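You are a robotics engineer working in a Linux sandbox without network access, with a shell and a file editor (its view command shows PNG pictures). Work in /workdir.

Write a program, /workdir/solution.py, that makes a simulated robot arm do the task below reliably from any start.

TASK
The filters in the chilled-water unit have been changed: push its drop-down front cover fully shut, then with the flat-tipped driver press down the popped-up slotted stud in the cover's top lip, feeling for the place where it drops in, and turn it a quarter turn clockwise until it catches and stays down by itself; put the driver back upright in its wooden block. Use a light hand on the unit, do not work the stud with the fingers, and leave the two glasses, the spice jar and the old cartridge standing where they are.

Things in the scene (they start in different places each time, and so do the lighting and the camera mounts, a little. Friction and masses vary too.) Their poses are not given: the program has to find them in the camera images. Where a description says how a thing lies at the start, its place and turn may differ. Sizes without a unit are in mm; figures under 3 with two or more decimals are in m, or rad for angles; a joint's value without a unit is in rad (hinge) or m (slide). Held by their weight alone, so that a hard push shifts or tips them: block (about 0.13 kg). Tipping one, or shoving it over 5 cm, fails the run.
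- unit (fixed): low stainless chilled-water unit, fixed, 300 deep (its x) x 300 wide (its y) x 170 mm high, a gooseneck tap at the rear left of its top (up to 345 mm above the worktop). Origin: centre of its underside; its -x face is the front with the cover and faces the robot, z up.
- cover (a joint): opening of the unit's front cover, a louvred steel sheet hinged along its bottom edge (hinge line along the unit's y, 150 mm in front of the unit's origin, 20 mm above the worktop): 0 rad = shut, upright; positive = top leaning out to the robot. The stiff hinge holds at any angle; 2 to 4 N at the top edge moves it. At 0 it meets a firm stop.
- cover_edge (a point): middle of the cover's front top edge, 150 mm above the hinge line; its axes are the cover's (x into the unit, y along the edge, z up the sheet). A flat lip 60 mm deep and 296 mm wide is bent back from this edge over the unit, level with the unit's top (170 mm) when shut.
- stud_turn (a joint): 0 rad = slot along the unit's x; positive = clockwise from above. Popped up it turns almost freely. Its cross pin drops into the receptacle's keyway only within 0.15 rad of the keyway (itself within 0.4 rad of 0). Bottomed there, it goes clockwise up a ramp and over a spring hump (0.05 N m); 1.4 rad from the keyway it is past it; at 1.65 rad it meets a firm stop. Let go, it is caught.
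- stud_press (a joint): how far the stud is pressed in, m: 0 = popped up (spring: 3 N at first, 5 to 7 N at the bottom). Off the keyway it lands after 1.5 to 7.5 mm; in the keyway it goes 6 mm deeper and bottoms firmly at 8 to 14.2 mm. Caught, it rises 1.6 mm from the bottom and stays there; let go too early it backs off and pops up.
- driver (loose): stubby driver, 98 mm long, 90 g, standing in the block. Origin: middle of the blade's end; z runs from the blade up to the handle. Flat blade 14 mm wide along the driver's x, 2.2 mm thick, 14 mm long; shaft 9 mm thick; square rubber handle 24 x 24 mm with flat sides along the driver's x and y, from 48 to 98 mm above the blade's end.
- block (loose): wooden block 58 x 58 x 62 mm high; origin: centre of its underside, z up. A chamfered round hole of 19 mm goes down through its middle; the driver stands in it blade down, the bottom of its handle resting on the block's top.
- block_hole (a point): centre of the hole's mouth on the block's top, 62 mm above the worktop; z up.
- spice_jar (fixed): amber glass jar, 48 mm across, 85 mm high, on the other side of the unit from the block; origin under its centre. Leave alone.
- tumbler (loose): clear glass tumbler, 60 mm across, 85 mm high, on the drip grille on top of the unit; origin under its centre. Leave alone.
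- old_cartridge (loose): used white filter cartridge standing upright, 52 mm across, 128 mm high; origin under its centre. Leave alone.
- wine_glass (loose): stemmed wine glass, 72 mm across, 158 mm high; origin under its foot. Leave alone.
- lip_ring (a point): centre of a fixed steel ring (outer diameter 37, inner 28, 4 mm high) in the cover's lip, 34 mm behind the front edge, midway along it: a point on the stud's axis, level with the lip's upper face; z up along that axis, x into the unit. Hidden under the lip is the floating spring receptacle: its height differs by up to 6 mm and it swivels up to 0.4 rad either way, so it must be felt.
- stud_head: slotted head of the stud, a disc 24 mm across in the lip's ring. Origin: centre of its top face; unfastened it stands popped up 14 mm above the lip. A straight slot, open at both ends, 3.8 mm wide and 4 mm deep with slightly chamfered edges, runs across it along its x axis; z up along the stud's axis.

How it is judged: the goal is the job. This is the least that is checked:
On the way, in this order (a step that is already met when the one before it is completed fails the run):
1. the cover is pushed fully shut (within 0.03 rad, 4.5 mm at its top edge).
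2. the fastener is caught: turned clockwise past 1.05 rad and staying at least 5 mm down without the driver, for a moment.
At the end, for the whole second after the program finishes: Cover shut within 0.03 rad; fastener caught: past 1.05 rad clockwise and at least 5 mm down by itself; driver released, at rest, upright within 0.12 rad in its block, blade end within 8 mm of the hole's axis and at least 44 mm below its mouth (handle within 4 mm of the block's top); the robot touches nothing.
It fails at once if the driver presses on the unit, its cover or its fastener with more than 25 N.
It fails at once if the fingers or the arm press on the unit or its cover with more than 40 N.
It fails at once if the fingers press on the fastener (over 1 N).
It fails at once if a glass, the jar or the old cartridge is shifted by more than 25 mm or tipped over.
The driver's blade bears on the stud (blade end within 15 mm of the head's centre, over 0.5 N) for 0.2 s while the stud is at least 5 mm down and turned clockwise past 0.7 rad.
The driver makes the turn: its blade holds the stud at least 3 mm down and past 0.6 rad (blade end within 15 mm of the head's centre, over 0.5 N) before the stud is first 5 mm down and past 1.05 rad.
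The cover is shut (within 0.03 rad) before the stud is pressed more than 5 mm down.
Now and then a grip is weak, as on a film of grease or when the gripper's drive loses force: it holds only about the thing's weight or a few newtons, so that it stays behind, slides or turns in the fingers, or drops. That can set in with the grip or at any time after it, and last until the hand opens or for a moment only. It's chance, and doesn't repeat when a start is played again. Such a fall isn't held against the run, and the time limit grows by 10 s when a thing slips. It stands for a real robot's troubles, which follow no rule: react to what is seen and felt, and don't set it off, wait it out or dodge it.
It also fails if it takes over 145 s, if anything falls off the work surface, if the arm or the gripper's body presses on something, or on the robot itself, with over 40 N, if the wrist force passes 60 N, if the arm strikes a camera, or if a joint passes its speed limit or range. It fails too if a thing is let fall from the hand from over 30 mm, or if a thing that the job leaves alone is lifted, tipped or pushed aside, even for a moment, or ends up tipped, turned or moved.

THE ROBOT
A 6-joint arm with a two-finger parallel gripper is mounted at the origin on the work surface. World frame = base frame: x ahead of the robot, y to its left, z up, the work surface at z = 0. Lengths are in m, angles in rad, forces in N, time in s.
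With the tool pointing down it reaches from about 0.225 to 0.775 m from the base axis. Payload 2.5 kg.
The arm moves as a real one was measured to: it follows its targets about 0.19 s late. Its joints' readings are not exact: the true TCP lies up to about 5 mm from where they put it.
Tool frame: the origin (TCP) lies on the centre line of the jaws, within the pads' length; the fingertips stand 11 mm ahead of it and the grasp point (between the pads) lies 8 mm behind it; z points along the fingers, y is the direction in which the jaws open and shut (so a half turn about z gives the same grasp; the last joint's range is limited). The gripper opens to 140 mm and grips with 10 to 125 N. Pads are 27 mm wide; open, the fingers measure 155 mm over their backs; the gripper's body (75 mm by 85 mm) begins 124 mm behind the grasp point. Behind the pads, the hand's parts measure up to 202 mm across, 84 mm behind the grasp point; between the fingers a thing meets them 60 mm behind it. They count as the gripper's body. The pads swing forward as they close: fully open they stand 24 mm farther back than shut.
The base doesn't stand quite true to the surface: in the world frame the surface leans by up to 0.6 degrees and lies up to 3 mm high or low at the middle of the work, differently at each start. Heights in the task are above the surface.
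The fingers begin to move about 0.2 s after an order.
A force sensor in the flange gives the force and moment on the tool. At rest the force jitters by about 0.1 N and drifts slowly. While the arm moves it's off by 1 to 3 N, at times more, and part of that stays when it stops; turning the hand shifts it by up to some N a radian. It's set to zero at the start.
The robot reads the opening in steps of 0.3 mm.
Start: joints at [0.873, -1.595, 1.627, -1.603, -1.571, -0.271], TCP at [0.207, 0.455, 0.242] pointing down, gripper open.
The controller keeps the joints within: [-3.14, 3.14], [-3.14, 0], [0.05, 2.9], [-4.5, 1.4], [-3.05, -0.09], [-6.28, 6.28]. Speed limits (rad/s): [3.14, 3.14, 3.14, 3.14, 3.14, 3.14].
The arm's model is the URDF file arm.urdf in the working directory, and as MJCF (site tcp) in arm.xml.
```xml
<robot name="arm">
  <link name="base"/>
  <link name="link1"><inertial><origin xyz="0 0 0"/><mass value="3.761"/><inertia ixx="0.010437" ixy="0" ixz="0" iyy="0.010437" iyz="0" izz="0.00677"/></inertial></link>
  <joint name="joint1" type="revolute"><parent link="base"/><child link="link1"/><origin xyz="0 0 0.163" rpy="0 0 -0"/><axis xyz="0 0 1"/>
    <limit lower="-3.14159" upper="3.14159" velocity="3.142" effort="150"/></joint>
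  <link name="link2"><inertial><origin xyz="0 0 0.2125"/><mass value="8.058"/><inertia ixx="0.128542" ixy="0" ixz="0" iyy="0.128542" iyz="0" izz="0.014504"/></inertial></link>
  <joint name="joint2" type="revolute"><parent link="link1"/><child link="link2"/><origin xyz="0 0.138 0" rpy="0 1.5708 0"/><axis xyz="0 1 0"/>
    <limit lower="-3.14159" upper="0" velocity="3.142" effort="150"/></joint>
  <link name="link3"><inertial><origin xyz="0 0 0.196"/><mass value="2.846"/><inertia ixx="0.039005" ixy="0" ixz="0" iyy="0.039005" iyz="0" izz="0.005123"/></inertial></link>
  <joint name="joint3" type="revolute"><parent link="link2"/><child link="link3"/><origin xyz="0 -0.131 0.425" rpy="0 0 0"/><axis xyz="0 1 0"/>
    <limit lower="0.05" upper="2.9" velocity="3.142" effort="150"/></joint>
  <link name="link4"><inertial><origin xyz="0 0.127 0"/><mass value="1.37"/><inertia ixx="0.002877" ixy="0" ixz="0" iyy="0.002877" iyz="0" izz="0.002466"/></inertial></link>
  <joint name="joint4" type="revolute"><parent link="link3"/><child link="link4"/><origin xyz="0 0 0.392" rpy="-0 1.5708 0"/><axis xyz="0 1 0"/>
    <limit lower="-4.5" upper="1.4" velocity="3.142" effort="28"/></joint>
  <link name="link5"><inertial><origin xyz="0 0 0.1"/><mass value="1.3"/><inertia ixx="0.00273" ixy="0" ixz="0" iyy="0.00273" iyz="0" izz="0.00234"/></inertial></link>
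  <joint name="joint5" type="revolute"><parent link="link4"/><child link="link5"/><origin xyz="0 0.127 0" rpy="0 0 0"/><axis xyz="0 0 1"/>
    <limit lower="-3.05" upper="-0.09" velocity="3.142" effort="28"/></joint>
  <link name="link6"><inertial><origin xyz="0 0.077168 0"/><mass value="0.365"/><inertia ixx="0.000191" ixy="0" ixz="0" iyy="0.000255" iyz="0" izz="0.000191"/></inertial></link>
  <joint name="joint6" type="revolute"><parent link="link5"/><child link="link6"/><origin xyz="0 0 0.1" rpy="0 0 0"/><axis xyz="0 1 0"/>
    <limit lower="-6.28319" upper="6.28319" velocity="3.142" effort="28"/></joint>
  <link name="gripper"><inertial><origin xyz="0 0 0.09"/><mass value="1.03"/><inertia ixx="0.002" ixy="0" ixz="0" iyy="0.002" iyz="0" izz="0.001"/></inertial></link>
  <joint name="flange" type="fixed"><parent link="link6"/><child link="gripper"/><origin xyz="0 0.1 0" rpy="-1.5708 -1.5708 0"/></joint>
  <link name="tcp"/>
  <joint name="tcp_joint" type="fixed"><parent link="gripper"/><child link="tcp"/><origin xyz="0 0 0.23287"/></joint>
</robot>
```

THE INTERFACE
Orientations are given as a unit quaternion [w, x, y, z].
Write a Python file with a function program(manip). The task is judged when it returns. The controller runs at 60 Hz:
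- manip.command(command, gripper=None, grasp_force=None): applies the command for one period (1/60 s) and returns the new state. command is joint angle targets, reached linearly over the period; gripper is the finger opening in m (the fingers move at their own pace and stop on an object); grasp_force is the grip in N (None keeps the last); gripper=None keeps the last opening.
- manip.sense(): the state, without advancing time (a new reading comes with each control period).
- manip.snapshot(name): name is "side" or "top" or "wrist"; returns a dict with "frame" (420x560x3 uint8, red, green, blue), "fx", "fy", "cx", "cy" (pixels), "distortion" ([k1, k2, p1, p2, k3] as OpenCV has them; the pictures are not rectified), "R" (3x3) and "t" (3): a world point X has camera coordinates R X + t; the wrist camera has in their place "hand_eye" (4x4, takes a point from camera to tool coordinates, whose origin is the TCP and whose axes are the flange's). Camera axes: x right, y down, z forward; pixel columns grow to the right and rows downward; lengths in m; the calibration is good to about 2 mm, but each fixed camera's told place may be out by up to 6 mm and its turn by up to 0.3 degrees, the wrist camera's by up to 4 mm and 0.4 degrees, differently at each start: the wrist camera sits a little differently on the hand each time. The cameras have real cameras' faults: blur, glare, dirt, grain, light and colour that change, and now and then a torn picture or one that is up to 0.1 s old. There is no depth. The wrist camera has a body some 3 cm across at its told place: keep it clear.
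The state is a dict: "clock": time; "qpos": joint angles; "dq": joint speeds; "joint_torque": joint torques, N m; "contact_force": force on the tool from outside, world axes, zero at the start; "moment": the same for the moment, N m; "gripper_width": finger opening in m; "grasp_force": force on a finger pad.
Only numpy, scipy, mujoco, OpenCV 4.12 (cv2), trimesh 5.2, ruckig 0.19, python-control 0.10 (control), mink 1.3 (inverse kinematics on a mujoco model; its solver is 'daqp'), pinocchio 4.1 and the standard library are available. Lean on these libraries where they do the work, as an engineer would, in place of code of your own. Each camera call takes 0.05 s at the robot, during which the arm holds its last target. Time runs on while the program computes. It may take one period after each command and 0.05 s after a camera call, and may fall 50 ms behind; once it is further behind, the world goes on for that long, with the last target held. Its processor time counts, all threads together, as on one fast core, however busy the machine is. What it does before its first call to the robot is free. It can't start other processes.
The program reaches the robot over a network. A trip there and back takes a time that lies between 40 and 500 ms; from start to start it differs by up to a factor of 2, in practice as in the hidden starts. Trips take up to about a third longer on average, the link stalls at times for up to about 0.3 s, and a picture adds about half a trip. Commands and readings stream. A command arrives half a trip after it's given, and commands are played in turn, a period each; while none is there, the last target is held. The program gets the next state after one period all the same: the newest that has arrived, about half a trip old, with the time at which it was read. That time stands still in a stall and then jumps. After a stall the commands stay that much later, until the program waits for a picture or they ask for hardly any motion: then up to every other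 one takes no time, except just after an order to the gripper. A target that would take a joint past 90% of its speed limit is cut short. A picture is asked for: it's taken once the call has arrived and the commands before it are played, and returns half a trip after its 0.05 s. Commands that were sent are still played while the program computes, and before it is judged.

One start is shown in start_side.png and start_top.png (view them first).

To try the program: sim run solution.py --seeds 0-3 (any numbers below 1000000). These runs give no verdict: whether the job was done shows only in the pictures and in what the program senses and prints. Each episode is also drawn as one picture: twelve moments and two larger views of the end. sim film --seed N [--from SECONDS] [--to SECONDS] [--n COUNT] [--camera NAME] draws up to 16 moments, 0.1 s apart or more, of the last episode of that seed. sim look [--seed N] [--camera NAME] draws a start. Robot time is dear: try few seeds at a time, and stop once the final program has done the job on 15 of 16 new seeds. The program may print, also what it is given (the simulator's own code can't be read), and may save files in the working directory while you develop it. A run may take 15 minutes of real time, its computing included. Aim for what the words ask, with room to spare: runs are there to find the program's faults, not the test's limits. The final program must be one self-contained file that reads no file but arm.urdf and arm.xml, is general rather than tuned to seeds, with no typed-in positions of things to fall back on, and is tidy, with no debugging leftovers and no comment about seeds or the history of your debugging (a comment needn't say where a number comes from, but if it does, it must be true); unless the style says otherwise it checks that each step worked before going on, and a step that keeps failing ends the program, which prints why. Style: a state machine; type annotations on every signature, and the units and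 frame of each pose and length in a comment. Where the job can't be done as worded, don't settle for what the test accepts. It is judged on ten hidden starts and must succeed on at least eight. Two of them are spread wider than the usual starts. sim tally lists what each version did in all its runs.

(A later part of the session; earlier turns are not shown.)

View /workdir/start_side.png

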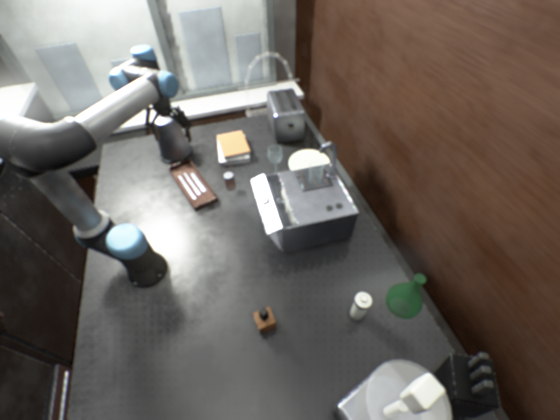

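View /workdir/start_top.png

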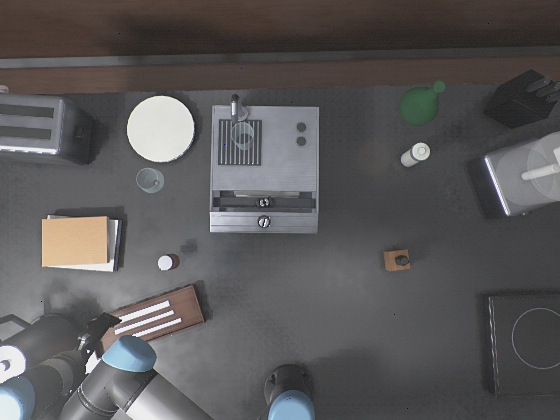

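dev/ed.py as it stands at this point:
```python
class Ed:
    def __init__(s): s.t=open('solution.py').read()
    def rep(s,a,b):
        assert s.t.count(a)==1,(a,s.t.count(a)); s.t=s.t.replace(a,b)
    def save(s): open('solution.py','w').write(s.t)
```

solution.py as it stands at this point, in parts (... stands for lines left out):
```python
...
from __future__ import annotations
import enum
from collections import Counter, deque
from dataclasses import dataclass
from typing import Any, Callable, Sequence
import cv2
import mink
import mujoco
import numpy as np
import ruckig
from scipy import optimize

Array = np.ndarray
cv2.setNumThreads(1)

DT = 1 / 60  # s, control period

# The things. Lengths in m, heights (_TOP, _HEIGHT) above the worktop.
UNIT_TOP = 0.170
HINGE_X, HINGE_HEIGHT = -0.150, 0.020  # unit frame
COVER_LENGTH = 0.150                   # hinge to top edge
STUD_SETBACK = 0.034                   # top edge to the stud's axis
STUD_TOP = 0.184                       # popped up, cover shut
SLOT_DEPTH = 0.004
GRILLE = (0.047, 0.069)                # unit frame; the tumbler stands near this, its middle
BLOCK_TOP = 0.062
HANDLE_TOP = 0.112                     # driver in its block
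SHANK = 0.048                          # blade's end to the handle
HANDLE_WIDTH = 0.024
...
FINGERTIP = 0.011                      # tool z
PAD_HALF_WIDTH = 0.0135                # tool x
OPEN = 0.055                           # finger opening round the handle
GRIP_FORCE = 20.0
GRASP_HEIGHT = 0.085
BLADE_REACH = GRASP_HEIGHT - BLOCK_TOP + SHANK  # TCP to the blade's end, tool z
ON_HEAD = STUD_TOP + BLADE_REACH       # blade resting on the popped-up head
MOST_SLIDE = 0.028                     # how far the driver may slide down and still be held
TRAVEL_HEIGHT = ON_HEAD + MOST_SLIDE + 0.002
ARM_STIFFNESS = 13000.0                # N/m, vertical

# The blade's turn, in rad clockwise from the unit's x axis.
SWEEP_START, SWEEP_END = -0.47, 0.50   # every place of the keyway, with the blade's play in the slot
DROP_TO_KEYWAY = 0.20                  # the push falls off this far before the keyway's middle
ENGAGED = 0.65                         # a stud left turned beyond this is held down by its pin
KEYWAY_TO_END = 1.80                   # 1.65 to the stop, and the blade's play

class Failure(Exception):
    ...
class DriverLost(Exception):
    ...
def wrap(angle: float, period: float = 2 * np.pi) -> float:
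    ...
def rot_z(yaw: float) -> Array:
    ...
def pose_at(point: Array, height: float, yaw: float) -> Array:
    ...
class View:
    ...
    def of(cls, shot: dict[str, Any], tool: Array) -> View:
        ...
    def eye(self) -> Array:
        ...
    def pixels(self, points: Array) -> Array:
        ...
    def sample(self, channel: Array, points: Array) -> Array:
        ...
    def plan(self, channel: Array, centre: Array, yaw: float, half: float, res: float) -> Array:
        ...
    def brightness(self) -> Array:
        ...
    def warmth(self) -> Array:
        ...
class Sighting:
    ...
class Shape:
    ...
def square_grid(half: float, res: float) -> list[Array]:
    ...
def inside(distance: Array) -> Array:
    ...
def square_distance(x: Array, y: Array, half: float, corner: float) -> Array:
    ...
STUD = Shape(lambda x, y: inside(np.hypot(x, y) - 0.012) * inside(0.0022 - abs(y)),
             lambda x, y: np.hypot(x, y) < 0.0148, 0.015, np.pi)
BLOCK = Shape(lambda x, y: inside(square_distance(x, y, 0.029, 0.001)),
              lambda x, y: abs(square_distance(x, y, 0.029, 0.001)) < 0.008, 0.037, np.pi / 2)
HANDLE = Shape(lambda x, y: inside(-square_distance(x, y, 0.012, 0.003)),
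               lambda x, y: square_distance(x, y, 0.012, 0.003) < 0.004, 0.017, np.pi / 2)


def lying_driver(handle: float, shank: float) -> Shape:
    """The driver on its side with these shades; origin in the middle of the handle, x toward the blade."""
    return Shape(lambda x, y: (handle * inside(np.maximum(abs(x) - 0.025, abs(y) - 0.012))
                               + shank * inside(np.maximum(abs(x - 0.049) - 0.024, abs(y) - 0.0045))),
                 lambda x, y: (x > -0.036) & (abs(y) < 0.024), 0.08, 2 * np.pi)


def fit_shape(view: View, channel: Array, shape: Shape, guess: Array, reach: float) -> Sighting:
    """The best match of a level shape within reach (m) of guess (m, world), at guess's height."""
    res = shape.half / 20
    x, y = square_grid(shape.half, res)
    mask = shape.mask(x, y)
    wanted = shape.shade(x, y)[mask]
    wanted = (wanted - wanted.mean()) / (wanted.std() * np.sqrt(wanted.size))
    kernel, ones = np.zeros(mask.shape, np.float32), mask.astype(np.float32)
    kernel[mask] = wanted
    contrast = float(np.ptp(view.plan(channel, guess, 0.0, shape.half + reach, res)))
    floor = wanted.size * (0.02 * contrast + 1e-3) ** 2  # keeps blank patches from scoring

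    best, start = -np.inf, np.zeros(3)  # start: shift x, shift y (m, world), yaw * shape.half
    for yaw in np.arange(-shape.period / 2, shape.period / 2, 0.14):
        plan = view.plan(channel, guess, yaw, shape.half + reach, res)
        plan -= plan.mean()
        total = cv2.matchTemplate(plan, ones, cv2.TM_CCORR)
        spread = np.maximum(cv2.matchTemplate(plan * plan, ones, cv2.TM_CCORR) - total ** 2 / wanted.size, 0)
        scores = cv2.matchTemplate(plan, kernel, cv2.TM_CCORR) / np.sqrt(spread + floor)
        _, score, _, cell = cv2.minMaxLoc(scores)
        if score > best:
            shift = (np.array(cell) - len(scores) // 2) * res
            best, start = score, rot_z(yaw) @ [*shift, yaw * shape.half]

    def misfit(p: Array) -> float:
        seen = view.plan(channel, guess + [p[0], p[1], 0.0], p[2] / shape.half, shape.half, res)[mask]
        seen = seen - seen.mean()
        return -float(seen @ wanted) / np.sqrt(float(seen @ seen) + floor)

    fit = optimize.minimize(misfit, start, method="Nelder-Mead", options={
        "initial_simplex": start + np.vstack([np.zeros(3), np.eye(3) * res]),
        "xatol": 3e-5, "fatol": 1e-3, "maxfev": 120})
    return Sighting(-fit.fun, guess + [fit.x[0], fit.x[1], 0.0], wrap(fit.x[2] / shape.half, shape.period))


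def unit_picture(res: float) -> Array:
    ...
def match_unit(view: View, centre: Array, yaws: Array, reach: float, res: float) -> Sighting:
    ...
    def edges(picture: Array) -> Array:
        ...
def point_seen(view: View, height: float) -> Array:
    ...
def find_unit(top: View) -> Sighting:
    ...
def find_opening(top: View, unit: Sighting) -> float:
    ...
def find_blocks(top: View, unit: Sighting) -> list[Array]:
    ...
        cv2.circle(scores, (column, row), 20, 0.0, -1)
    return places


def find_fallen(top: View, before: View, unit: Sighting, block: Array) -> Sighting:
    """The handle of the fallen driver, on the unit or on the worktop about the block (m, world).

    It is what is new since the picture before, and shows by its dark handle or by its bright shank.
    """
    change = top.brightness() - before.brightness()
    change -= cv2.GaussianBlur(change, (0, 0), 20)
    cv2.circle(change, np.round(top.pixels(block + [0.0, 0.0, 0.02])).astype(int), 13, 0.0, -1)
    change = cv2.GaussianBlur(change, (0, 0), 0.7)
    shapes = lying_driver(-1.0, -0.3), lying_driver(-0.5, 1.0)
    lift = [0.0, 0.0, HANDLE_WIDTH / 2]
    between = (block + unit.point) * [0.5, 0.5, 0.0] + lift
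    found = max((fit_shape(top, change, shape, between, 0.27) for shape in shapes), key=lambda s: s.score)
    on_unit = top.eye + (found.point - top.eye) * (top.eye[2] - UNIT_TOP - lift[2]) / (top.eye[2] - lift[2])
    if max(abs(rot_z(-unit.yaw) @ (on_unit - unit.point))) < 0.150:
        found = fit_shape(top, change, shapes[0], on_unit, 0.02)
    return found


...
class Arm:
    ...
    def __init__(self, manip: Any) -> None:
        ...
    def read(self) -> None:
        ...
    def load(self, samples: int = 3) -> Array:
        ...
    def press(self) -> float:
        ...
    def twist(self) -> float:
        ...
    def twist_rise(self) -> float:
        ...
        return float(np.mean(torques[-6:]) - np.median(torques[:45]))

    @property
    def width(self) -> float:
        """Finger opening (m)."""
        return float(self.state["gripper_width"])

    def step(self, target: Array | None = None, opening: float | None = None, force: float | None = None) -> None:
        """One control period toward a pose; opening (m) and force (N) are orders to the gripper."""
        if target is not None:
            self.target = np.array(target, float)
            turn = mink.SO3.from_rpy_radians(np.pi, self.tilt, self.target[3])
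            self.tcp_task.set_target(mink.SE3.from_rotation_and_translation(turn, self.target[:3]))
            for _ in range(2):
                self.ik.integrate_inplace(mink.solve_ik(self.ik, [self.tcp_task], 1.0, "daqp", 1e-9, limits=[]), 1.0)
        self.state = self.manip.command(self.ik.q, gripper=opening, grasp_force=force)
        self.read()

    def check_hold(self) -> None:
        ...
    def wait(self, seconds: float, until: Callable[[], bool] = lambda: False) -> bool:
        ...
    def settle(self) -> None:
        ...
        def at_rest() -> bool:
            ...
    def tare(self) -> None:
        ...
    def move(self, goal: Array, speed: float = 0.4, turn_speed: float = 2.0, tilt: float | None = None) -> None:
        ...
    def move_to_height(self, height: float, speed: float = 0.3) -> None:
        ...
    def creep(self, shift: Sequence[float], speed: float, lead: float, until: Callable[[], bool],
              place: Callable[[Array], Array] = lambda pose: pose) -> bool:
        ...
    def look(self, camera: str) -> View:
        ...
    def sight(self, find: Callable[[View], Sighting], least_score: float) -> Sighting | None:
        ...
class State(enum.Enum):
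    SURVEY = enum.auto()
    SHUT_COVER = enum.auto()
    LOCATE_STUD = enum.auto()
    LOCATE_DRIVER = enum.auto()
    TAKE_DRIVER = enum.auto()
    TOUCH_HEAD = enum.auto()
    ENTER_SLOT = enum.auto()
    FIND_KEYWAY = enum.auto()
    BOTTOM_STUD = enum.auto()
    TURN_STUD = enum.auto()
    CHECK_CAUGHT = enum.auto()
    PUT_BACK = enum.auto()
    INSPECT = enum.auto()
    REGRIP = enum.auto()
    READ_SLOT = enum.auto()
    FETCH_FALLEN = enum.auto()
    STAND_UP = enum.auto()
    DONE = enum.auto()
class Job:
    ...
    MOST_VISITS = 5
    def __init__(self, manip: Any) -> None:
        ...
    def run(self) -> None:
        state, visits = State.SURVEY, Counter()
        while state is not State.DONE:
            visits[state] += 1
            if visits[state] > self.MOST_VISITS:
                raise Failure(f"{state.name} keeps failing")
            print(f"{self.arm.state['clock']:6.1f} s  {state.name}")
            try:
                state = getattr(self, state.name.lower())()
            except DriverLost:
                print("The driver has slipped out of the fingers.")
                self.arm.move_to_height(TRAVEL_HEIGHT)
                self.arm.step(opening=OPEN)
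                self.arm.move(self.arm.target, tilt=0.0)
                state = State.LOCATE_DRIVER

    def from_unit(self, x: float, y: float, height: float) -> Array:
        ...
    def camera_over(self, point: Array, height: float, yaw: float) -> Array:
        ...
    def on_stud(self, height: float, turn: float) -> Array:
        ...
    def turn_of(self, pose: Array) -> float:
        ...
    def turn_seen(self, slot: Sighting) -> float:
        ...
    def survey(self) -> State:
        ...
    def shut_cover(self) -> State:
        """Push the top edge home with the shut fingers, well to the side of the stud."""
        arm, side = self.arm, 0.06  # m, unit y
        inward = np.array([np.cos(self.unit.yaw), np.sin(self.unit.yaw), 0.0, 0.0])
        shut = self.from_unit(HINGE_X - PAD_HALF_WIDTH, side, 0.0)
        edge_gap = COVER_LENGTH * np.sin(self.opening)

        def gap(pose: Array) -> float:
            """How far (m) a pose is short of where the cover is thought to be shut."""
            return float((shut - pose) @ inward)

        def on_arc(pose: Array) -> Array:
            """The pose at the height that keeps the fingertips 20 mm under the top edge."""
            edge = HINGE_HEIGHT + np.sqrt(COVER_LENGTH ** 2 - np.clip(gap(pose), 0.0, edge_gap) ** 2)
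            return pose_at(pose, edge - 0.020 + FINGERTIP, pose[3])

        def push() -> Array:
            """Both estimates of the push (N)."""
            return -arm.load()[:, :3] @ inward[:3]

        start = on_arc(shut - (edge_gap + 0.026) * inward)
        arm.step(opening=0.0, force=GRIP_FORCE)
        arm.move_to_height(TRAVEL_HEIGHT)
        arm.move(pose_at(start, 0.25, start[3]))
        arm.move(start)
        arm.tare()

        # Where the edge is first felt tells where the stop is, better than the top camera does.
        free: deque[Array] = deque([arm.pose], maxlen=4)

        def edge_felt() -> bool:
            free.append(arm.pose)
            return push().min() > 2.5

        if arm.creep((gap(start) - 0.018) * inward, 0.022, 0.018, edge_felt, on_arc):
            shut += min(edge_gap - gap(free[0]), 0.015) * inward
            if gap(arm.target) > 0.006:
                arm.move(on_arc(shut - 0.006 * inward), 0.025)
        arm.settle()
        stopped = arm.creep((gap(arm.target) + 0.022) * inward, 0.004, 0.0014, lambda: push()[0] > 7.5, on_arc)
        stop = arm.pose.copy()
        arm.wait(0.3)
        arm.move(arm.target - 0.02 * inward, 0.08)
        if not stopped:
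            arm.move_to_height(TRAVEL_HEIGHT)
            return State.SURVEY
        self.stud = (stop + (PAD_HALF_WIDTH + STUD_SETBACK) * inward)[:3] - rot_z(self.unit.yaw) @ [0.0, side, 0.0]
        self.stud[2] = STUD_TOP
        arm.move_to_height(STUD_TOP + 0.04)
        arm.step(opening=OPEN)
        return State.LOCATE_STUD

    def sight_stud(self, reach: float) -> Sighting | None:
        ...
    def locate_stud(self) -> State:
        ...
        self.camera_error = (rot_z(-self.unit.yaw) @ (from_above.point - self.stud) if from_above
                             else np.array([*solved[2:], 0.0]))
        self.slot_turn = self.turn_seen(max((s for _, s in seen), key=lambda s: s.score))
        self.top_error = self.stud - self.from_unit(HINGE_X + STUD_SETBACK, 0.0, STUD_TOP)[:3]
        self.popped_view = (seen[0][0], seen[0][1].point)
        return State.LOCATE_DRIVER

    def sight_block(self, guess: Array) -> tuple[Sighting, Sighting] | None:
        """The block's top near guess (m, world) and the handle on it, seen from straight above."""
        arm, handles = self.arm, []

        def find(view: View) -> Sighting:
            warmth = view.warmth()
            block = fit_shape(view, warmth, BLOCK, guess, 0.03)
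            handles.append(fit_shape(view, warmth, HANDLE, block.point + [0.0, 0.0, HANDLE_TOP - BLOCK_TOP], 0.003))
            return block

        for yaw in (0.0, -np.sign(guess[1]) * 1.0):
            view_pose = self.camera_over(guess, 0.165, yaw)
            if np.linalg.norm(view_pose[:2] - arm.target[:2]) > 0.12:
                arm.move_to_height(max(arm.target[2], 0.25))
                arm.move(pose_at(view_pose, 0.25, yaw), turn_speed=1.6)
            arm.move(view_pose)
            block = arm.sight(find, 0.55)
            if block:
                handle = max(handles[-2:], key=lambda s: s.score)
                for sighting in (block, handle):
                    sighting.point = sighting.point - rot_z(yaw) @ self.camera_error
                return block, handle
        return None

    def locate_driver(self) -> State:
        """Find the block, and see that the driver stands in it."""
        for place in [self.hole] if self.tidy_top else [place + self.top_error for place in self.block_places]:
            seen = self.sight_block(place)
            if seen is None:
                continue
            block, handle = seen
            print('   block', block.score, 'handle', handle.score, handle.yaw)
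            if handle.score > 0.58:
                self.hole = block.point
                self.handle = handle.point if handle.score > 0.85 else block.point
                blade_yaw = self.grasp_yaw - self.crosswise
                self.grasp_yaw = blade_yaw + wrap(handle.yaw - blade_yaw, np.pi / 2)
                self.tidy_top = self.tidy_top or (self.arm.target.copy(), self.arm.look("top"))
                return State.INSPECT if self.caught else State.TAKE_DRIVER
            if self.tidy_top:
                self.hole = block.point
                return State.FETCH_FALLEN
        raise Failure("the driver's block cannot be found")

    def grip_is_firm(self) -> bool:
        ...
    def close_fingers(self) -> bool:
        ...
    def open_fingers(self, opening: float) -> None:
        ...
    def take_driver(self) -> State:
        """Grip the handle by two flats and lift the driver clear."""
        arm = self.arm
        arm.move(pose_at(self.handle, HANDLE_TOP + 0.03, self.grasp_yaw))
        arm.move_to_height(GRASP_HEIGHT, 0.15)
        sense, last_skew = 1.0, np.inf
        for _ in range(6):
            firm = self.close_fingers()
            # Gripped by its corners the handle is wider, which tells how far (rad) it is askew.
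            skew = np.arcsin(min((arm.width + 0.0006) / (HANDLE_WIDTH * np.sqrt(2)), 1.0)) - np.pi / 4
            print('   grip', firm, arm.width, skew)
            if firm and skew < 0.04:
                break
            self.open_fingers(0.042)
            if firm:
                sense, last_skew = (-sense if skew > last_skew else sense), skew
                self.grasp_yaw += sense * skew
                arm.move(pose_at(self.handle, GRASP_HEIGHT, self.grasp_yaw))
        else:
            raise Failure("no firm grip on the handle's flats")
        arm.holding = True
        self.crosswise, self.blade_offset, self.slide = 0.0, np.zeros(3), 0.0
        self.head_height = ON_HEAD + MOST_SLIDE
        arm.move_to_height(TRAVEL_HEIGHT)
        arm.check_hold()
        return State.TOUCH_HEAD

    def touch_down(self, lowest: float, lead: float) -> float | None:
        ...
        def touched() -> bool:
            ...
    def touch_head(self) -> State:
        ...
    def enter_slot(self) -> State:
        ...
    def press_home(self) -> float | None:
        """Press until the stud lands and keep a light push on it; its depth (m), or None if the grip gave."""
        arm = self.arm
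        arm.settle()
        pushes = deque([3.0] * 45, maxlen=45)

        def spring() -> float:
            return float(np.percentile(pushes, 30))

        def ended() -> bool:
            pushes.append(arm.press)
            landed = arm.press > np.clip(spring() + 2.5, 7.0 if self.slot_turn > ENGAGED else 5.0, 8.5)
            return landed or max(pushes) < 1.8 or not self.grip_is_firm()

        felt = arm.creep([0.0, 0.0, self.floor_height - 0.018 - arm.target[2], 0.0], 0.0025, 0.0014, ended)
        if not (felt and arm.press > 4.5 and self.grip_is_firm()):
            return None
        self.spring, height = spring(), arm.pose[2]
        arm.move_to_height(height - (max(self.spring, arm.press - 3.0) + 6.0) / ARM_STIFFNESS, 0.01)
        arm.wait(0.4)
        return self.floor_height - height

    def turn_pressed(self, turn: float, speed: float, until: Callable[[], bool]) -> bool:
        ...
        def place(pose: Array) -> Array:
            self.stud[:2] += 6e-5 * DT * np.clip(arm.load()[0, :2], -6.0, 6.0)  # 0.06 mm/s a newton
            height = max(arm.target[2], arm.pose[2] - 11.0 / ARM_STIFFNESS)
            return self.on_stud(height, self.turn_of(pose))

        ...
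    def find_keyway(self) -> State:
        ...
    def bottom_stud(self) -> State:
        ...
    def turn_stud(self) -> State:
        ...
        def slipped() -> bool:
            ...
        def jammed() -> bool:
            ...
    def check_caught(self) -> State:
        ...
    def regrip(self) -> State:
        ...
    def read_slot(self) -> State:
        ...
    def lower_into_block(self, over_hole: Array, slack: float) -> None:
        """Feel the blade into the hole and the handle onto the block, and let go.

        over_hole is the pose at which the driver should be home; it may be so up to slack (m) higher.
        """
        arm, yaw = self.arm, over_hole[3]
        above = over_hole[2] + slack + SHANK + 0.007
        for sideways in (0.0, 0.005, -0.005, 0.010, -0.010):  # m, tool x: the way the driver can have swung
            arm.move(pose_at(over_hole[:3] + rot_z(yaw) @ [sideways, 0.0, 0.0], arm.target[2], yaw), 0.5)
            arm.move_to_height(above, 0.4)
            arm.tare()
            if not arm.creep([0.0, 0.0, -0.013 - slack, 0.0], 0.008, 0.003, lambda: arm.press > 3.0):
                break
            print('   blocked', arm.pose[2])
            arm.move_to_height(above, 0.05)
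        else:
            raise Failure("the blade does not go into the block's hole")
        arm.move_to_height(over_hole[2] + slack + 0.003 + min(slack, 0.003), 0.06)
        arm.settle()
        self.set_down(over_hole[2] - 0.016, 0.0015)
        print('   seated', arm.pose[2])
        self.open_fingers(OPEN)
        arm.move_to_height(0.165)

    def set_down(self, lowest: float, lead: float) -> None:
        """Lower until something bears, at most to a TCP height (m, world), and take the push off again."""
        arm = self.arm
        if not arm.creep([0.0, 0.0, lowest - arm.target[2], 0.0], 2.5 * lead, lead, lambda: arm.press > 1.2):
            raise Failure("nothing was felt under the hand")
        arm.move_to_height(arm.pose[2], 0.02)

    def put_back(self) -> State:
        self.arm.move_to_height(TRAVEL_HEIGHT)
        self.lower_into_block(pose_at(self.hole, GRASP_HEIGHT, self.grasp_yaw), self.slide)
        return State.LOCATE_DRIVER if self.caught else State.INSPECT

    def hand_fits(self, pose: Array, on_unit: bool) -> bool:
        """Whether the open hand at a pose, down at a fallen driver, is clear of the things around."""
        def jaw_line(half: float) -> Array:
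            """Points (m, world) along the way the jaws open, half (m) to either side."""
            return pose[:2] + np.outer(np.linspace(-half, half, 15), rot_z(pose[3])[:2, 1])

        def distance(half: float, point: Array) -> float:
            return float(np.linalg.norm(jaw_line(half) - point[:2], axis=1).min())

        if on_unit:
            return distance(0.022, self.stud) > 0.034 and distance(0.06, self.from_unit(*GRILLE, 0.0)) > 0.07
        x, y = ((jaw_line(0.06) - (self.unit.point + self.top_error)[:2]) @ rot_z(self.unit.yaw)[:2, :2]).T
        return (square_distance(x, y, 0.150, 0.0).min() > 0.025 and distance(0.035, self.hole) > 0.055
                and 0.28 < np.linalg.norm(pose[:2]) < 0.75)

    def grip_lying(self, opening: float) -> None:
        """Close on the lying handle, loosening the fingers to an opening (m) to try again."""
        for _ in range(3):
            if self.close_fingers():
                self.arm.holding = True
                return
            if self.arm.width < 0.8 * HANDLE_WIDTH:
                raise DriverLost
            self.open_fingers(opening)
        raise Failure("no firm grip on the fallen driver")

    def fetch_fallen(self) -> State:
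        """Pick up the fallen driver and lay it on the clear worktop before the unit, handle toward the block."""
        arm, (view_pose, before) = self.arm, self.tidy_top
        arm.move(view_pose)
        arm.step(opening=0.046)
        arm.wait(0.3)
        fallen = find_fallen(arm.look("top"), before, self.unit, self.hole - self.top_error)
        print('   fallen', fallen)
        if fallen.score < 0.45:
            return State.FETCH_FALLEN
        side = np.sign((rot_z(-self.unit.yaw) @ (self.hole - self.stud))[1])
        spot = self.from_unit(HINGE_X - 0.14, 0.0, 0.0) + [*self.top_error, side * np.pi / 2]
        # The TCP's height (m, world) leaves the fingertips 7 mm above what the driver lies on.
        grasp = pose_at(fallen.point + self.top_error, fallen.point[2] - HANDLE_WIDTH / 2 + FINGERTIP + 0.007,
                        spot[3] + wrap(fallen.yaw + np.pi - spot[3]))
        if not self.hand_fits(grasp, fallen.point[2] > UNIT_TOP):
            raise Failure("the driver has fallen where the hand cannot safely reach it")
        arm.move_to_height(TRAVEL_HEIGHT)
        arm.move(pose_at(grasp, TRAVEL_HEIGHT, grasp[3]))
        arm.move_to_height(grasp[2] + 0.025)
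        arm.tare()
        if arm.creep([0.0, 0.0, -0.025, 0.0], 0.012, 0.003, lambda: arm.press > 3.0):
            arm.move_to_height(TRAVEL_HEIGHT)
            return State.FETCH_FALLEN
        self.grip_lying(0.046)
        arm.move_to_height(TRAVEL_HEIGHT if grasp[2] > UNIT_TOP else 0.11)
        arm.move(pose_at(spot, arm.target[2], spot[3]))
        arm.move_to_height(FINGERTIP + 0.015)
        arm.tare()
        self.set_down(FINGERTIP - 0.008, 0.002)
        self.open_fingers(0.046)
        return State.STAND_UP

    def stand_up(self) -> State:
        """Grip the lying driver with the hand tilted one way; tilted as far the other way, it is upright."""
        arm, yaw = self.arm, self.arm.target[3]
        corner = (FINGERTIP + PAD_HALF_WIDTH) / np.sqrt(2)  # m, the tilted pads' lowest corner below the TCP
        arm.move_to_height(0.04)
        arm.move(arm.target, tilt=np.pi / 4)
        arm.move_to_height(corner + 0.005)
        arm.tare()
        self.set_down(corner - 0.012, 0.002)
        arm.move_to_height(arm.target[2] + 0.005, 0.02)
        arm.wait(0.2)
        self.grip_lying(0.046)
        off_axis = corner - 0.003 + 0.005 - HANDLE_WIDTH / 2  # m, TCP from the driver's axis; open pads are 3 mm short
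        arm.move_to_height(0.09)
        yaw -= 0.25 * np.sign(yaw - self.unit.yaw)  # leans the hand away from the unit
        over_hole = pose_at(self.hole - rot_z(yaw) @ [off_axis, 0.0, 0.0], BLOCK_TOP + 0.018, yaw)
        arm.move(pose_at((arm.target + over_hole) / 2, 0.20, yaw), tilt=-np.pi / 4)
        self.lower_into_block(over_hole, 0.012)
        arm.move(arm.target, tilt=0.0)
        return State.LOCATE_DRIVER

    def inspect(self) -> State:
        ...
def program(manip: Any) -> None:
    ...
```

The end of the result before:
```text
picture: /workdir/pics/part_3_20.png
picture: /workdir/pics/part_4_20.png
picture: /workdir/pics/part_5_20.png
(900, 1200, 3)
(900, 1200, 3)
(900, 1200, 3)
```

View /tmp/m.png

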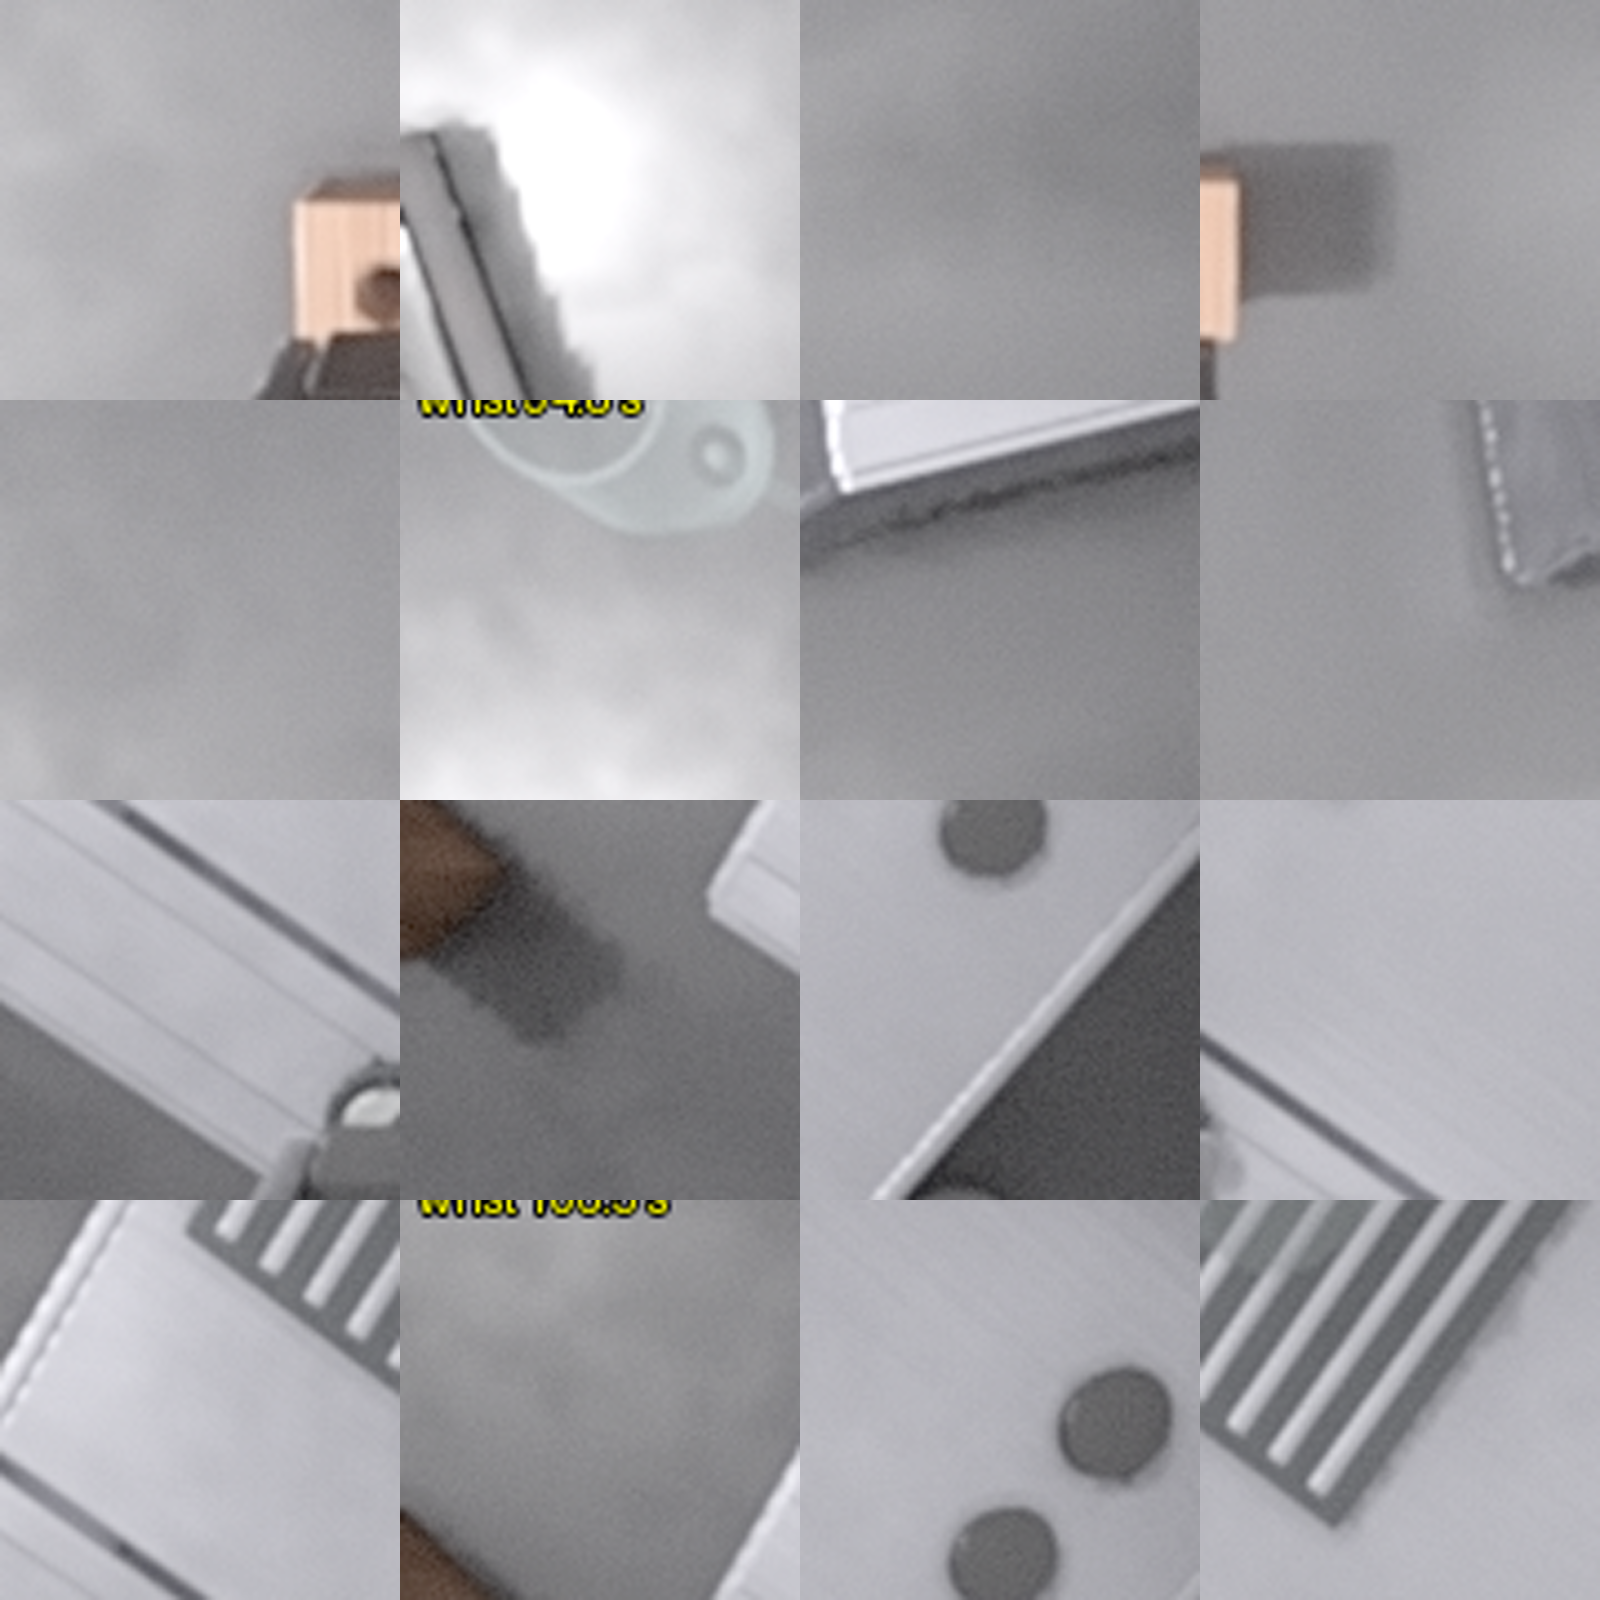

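```bash
cd /workdir; python -c "
import cv2,numpy as np
o=[]
for f,(x,y,s) in (('part_3_20',(135,125,100)),('part_5_20',(135,125,100))):
  im=cv2.imread(f'pics/{f}.png')
  t=[cv2.resize((255*(im[i//3*300+y:i//3*300+y+s,i%3*400+x:i%3*400+x+s]/255.)**.7).astype('u1'),(400,400),interpolation=cv2.INTER_CUBIC) for i in range(8)]
  o+=[np.hstack(t[:4]),np.hstack(t[4:])]
cv2.imwrite('/tmp/m.png',np.vstack(o))"
```

View /tmp/m.png

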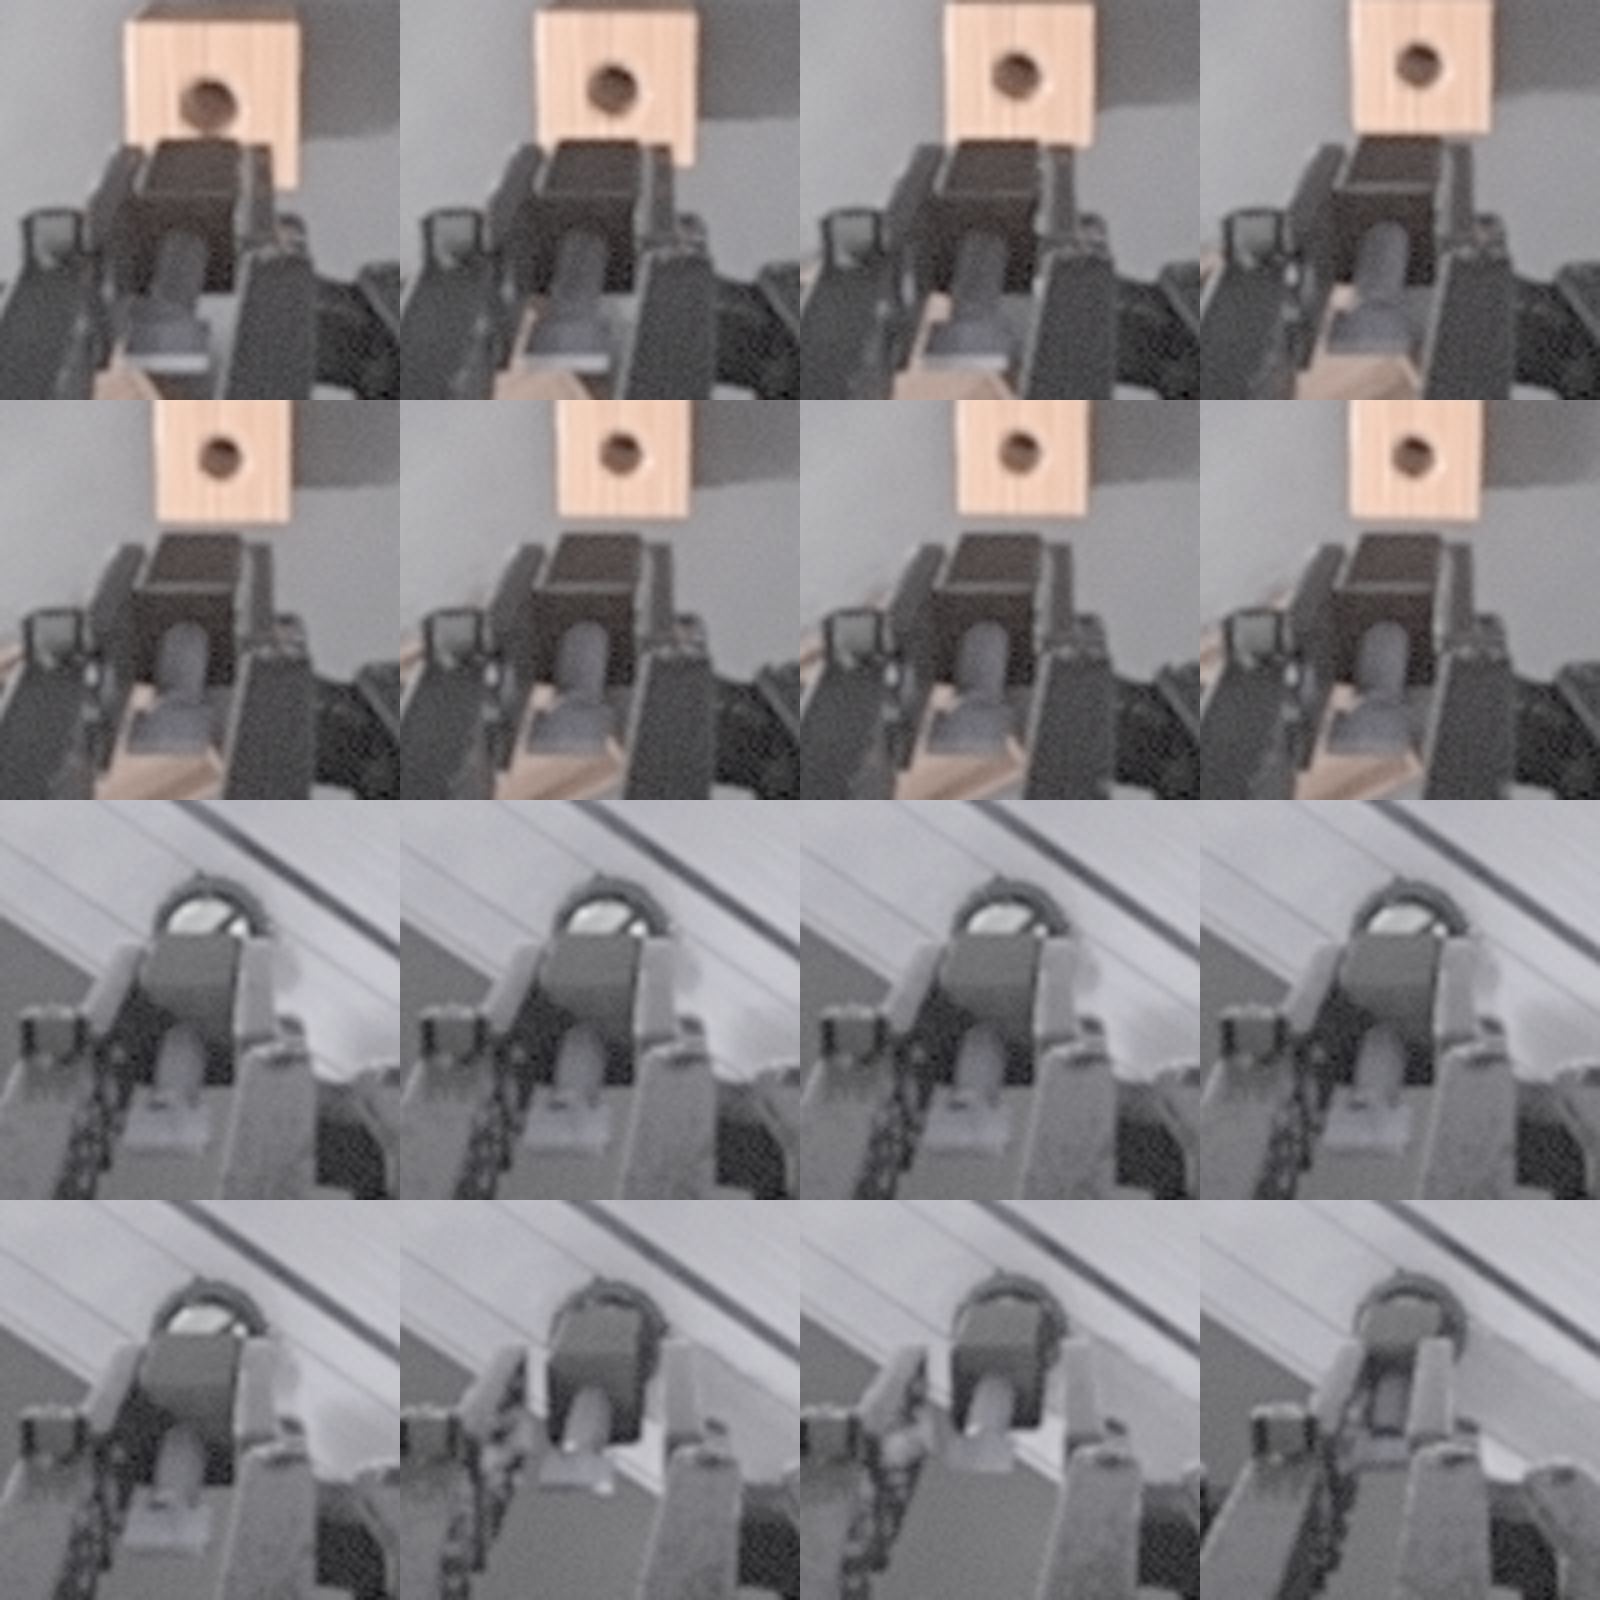

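```bash
cd /workdir; cat > dev/edit6.py <<'E'
from ed import Ed
e=Ed()
a=e.t.index('\n\ndef lying_driver'); b=e.t.index('\n\ndef fit_shape')
e.t=e.t[:a]+'''HOLE = Shape(lambda x, y: inside(0.0085 - np.hypot(x, y)),  # as it looks from the handle's height
             lambda x, y: square_distance(x, y, 0.012, 0.003) < 0.004, 0.017, 0.1)
# The driver on its side: origin in the middle of the handle, x toward the blade.
DARK_HANDLE = Shape(lambda x, y: -inside(np.maximum(abs(x) - 0.025, abs(y) - 0.012)),
                    lambda x, y: (abs(x) < 0.036) & (abs(y) < 0.024), 0.04, np.pi)
BRIGHT_SHANK = Shape(lambda x, y: (inside(np.maximum(abs(x - 0.046) - 0.021, abs(y) - 0.0045))
                                   + 0.35 * DARK_HANDLE.shade(x, y)),
                     lambda x, y: (x > -0.036) & (abs(y) < 0.024), 0.08, 2 * np.pi)
'''+e.t[b:]
a=e.t.index('    It is what is new'); b=e.t.index('\n\n# -----',a)
e.t=e.t[:a]+'''    It is what is new since the picture before. On the steel its dark handle shows best; on the dark
    worktop the handle is outdone by its own shadow, and the bright shank is the thing to go by.
    """
    change = top.brightness() - before.brightness()
    change -= cv2.blur(change, (61, 9))  # wide and low, like the bands of flickering light
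    cv2.circle(change, np.round(top.pixels(block)).astype(int), 13, 0.0, -1)
    change = cv2.GaussianBlur(change, (0, 0), 0.7)
    lift = np.array([0.0, 0.0, HANDLE_WIDTH / 2])

    found = fit_shape(top, change, DARK_HANDLE, unit.point + lift, 0.15)
    strip = top.plan(change, found.point, found.yaw, 0.072, 0.002)[32:41]  # 16 mm wide, along the driver
    on_unit = max(abs(rot_z(-unit.yaw) @ (found.point - unit.point))) < 0.150
    if on_unit and strip[:, 28:45].mean() < -1.5:
        if strip[:, :15].std() > strip[:, -15:].std():  # the shank is at the busier end
            found.yaw += np.pi
        return found
    return fit_shape(top, change, BRIGHT_SHANK, (block + unit.point) * [0.5, 0.5, 0.0] + lift, 0.30)
'''+e.t[b:]
e.rep('''ARM_STIFFNESS = 13000.0                # N/m, vertical
''','')
e.rep('MOST_SLIDE = 0.028 ','MOST_SLIDE = 0.026 ')
e.rep('TRAVEL_HEIGHT = ON_HEAD + MOST_SLIDE + 0.002','TRAVEL_HEIGHT = ON_HEAD + MOST_SLIDE + 0.004')
e.rep('''    def step(self''','''    def give(self, force: float) -> float:
        """How far (m) the arm yields to a vertical force (N); it is stiffer near its base."""
        return force * float(np.linalg.norm(self.target[:2])) / 7800.0

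    def step(self''')
e.rep('(max(self.spring, arm.press - 3.0) + 6.0) / ARM_STIFFNESS','arm.give(max(self.spring, arm.press - 3.0) + 6.0)')
e.rep('11.0 / ARM_STIFFNESS','arm.give(11.0)')
# block sighting
e.rep('''    def sight_block(self, guess: Array) -> tuple[Sighting, Sighting] | None:
        """The block's top near guess (m, world) and the handle on it, seen from straight above."""
        arm, handles = self.arm, []
''','''    def sight_block(self, guess: Array) -> tuple[Sighting, Sighting | None] | None:
        """The block's top near guess (m, world) and the handle on it, if any, seen from straight above."""
        arm = self.arm
        handles: list[Sighting] = []
''')
e.rep('''            handles.append(fit_shape(view, warmth, HANDLE, block.point + [0.0, 0.0, HANDLE_TOP - BLOCK_TOP], 0.003))
''','''            handle, hole = (fit_shape(view, warmth, shape, block.point + [0.0, 0.0, HANDLE_TOP - BLOCK_TOP], 0.003)
                            for shape in (HANDLE, HOLE))
            if handle.score > max(hole.score - 0.1, 0.45):
                handles.append(handle)
''')
e.rep('''                handle = max(handles[-2:], key=lambda s: s.score)
                for sighting in (block, handle):
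                    sighting.point = sighting.point - rot_z(yaw) @ self.camera_error
                return block, handle
''','''                for sighting in (block, *handles):
                    sighting.point = sighting.point - rot_z(yaw) @ self.camera_error
                return block, max(handles, key=lambda s: s.score, default=None)
            handles.clear()
''')
e.rep("""            print('   block', block.score, 'handle', handle.score, handle.yaw)
            if handle.score > 0.58:""","""            print('   block', block.score, 'handle', handle and (handle.score, handle.yaw))
            if handle:""")
e.rep('''        above = over_hole[2] + slack + SHANK + 0.007
''','''        above = over_hole[2] + slack + SHANK + 0.005
''')
e.rep('[0.0, 0.0, -0.013 - slack, 0.0], 0.008, 0.003,','[0.0, 0.0, -0.009 - slack, 0.0], 0.008, arm.give(32.0),')
e.rep('self.set_down(over_hole[2] - 0.016, 0.0015)','self.set_down(over_hole[2] - 0.016, 18.0 + 1000 * slack)')
e.rep('''    def set_down(self, lowest: float, lead: float) -> None:
        """Lower until something bears, at most to a TCP height (m, world), and take the push off again."""
        arm = self.arm
''','''    def set_down(self, lowest: float, force: float) -> None:
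        """Lower until something bears, at most to a TCP height (m, world), with at most about a force (N)."""
        arm, lead = self.arm, self.arm.give(min(force, 28.0))
''')
e.rep('''        return State.LOCATE_DRIVER if self.caught else State.INSPECT
''','''        if self.caught and self.arm.state["clock"] > LAST_LOOK_BY:
            print("The stud was felt to catch and the driver to seat; no time is left for a last look.")
            return State.DONE
        return State.LOCATE_DRIVER if self.caught else State.INSPECT
''')
e.rep('''DT = 1 / 60  # s, control period
''','''DT = 1 / 60           # s, control period
LAST_LOOK_BY = 132.0  # s; the closing checks take some 9 s of the 145 s allowed
''')
e.rep('distance(0.022, self.stud)','distance(0.026, self.stud)')
e.rep('''    def grip_lying(self, opening: float) -> None:
        """Close on the lying handle, loosening the fingers to an opening (m) to try again."""''','''    def grip_lying(self) -> None:
        """Close on the lying handle, afresh if the grip is weak."""''')
e.rep('''            self.open_fingers(opening)
        raise''','''            self.open_fingers(OPEN)
        raise''')
e.rep('''        arm.step(opening=0.046)
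        arm.wait(0.3)
''','')
a=e.t.index('        arm.move_to_height(TRAVEL_HEIGHT)\n        arm.move(pose_at(grasp, TRAVEL'); b=e.t.index('        return State.STAND_UP')
e.t=e.t[:a]+'''        clear = max(grasp[2] + 0.06, 0.165)  # m, world
        arm.move_to_height(clear)
        arm.move(pose_at(grasp, clear, grasp[3]), turn_speed=2.2)
        arm.move_to_height(grasp[2] + 0.023)
        arm.tare()
        if arm.creep([0.0, 0.0, -0.011, 0.0], 0.008, arm.give(24.0), lambda: arm.press > 3.0):
            arm.move_to_height(max(clear, 0.25))  # a finger has come down on the handle
            arm.move(pose_at(view_pose, arm.target[2], view_pose[3]))
            return State.FETCH_FALLEN
        arm.move_to_height(grasp[2], 0.05)
        self.grip_lying()
        arm.move_to_height(clear)
        arm.move(pose_at(spot, clear, spot[3]), turn_speed=2.2)
        arm.move_to_height(FINGERTIP + 0.014)
        arm.wait(0.1)
        arm.check_hold()
        self.open_fingers(OPEN)
'''+e.t[b:]
e.rep('''        self.set_down(corner - 0.012, 0.002)
        arm.move_to_height(arm.target[2] + 0.005, 0.02)
        arm.wait(0.2)
        self.grip_lying(0.046)
        off_axis = corner - 0.003 + 0.005 - HANDLE_WIDTH / 2  # m, TCP from the driver's axis; open pads are 3 mm short
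''','''        self.set_down(corner - 0.012, 28.0)
        arm.move_to_height(arm.target[2] + 0.005, 0.02)
        self.grip_lying()
        off_axis = corner + 0.003 - HANDLE_WIDTH / 2  # m, TCP from the driver's axis; closed, the pads clear by 3 mm
''')
e.rep('BLOCK_TOP + 0.018, yaw)','BLOCK_TOP + 0.022, yaw)')
e.rep('self.lower_into_block(over_hole, 0.012)','self.lower_into_block(over_hole, 0.009)')
e.rep('''            if firm and skew < 0.04:
                break
''','''            if firm and skew < 0.04:
                break
            if arm.width < 0.8 * HANDLE_WIDTH:
                raise DriverLost
''')
e.save()
E
python dev/edit6.py
cat > dev/t5.py <<'E'
import pickle,glob,os,cv2,numpy as np,sys,time
sys.path.insert(0,'.')
from solution import *
mk=lambda s:View(**{**s[2],'image':s[2]['image'].astype('f4')})
for f in sorted(glob.glob('data/r_*'),key=os.path.getmtime):
    log,shots,info=pickle.load(open(f,'rb'));o=[]
    for s in [s for s in shots if s[0]=='locate_driver' and s[1]=='wrist'][::2]:
        v=mk(s);w=v.warmth();b=fit_shape(v,w,BLOCK,info['hole'],.02)
        o.append([round(float(fit_shape(v,w,sh,b.point+[0,0,.05],.003).score),2) for sh in (HANDLE,HOLE)])
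    print(f,o)
    T=[mk(s) for s in shots if s[1]=='top']
    if any(s[0]=='fetch_fallen' for s in shots):
        for v in T[2:]: t=time.process_time();print(find_fallen(v,T[1],Sighting(**info['unit']),info['hole']-info['top_error']),time.process_time()-t)
E
python dev/t5.py
```

```text
data/r_711_141_20609.pkl [[0.72, 0.48]]
data/r_658_47_20613.pkl [[0.83, 0.48]]
data/r_711_-35_20638.pkl [[0.89, 0.54]]
data/r_690_68_21100.pkl [[0.94, 0.51], [0.93, 0.51]]
data/r_697_3_21611.pkl [[0.94, 0.56], [0.94, 0.56]]
data/r_745_37_21614.pkl [[0.94, 0.55], [0.94, 0.55]]
data/r_675_-33_21838.pkl [[0.96, 0.53], [0.96, 0.51]]
data/r_644_5_22080.pkl [[0.83, 0.44], [0.8, 0.45]]
data/r_705_111_22082.pkl [[0.8, 0.49], [0.8, 0.49], [0.81, 0.48]]
data/r_675_-33_22232.pkl [[0.96, 0.51]]
data/r_658_-118_22233.pkl [[0.81, 0.49]]
data/r_629_109_22238.pkl [[0.92, 0.51]]
data/r_695_-8_22246.pkl [[0.82, 0.42]]
data/r_658_-118_22665.pkl [[0.81, 0.49], [0.56, 0.89], [0.81, 0.53], [0.56, 0.89]]
Sighting(score=np.float64(0.8692320384414859), point=array([ 0.55289086, -0.16695612,  0.182     ]), yaw=np.float64(1.6491950331459322)) 0.16337317500000026
Sighting(score=np.float64(0.6929185635592047), point=array([0.3715127 , 0.14375044, 0.012     ]), yaw=np.float64(-1.652116754140509)) 0.4507320979999996
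```

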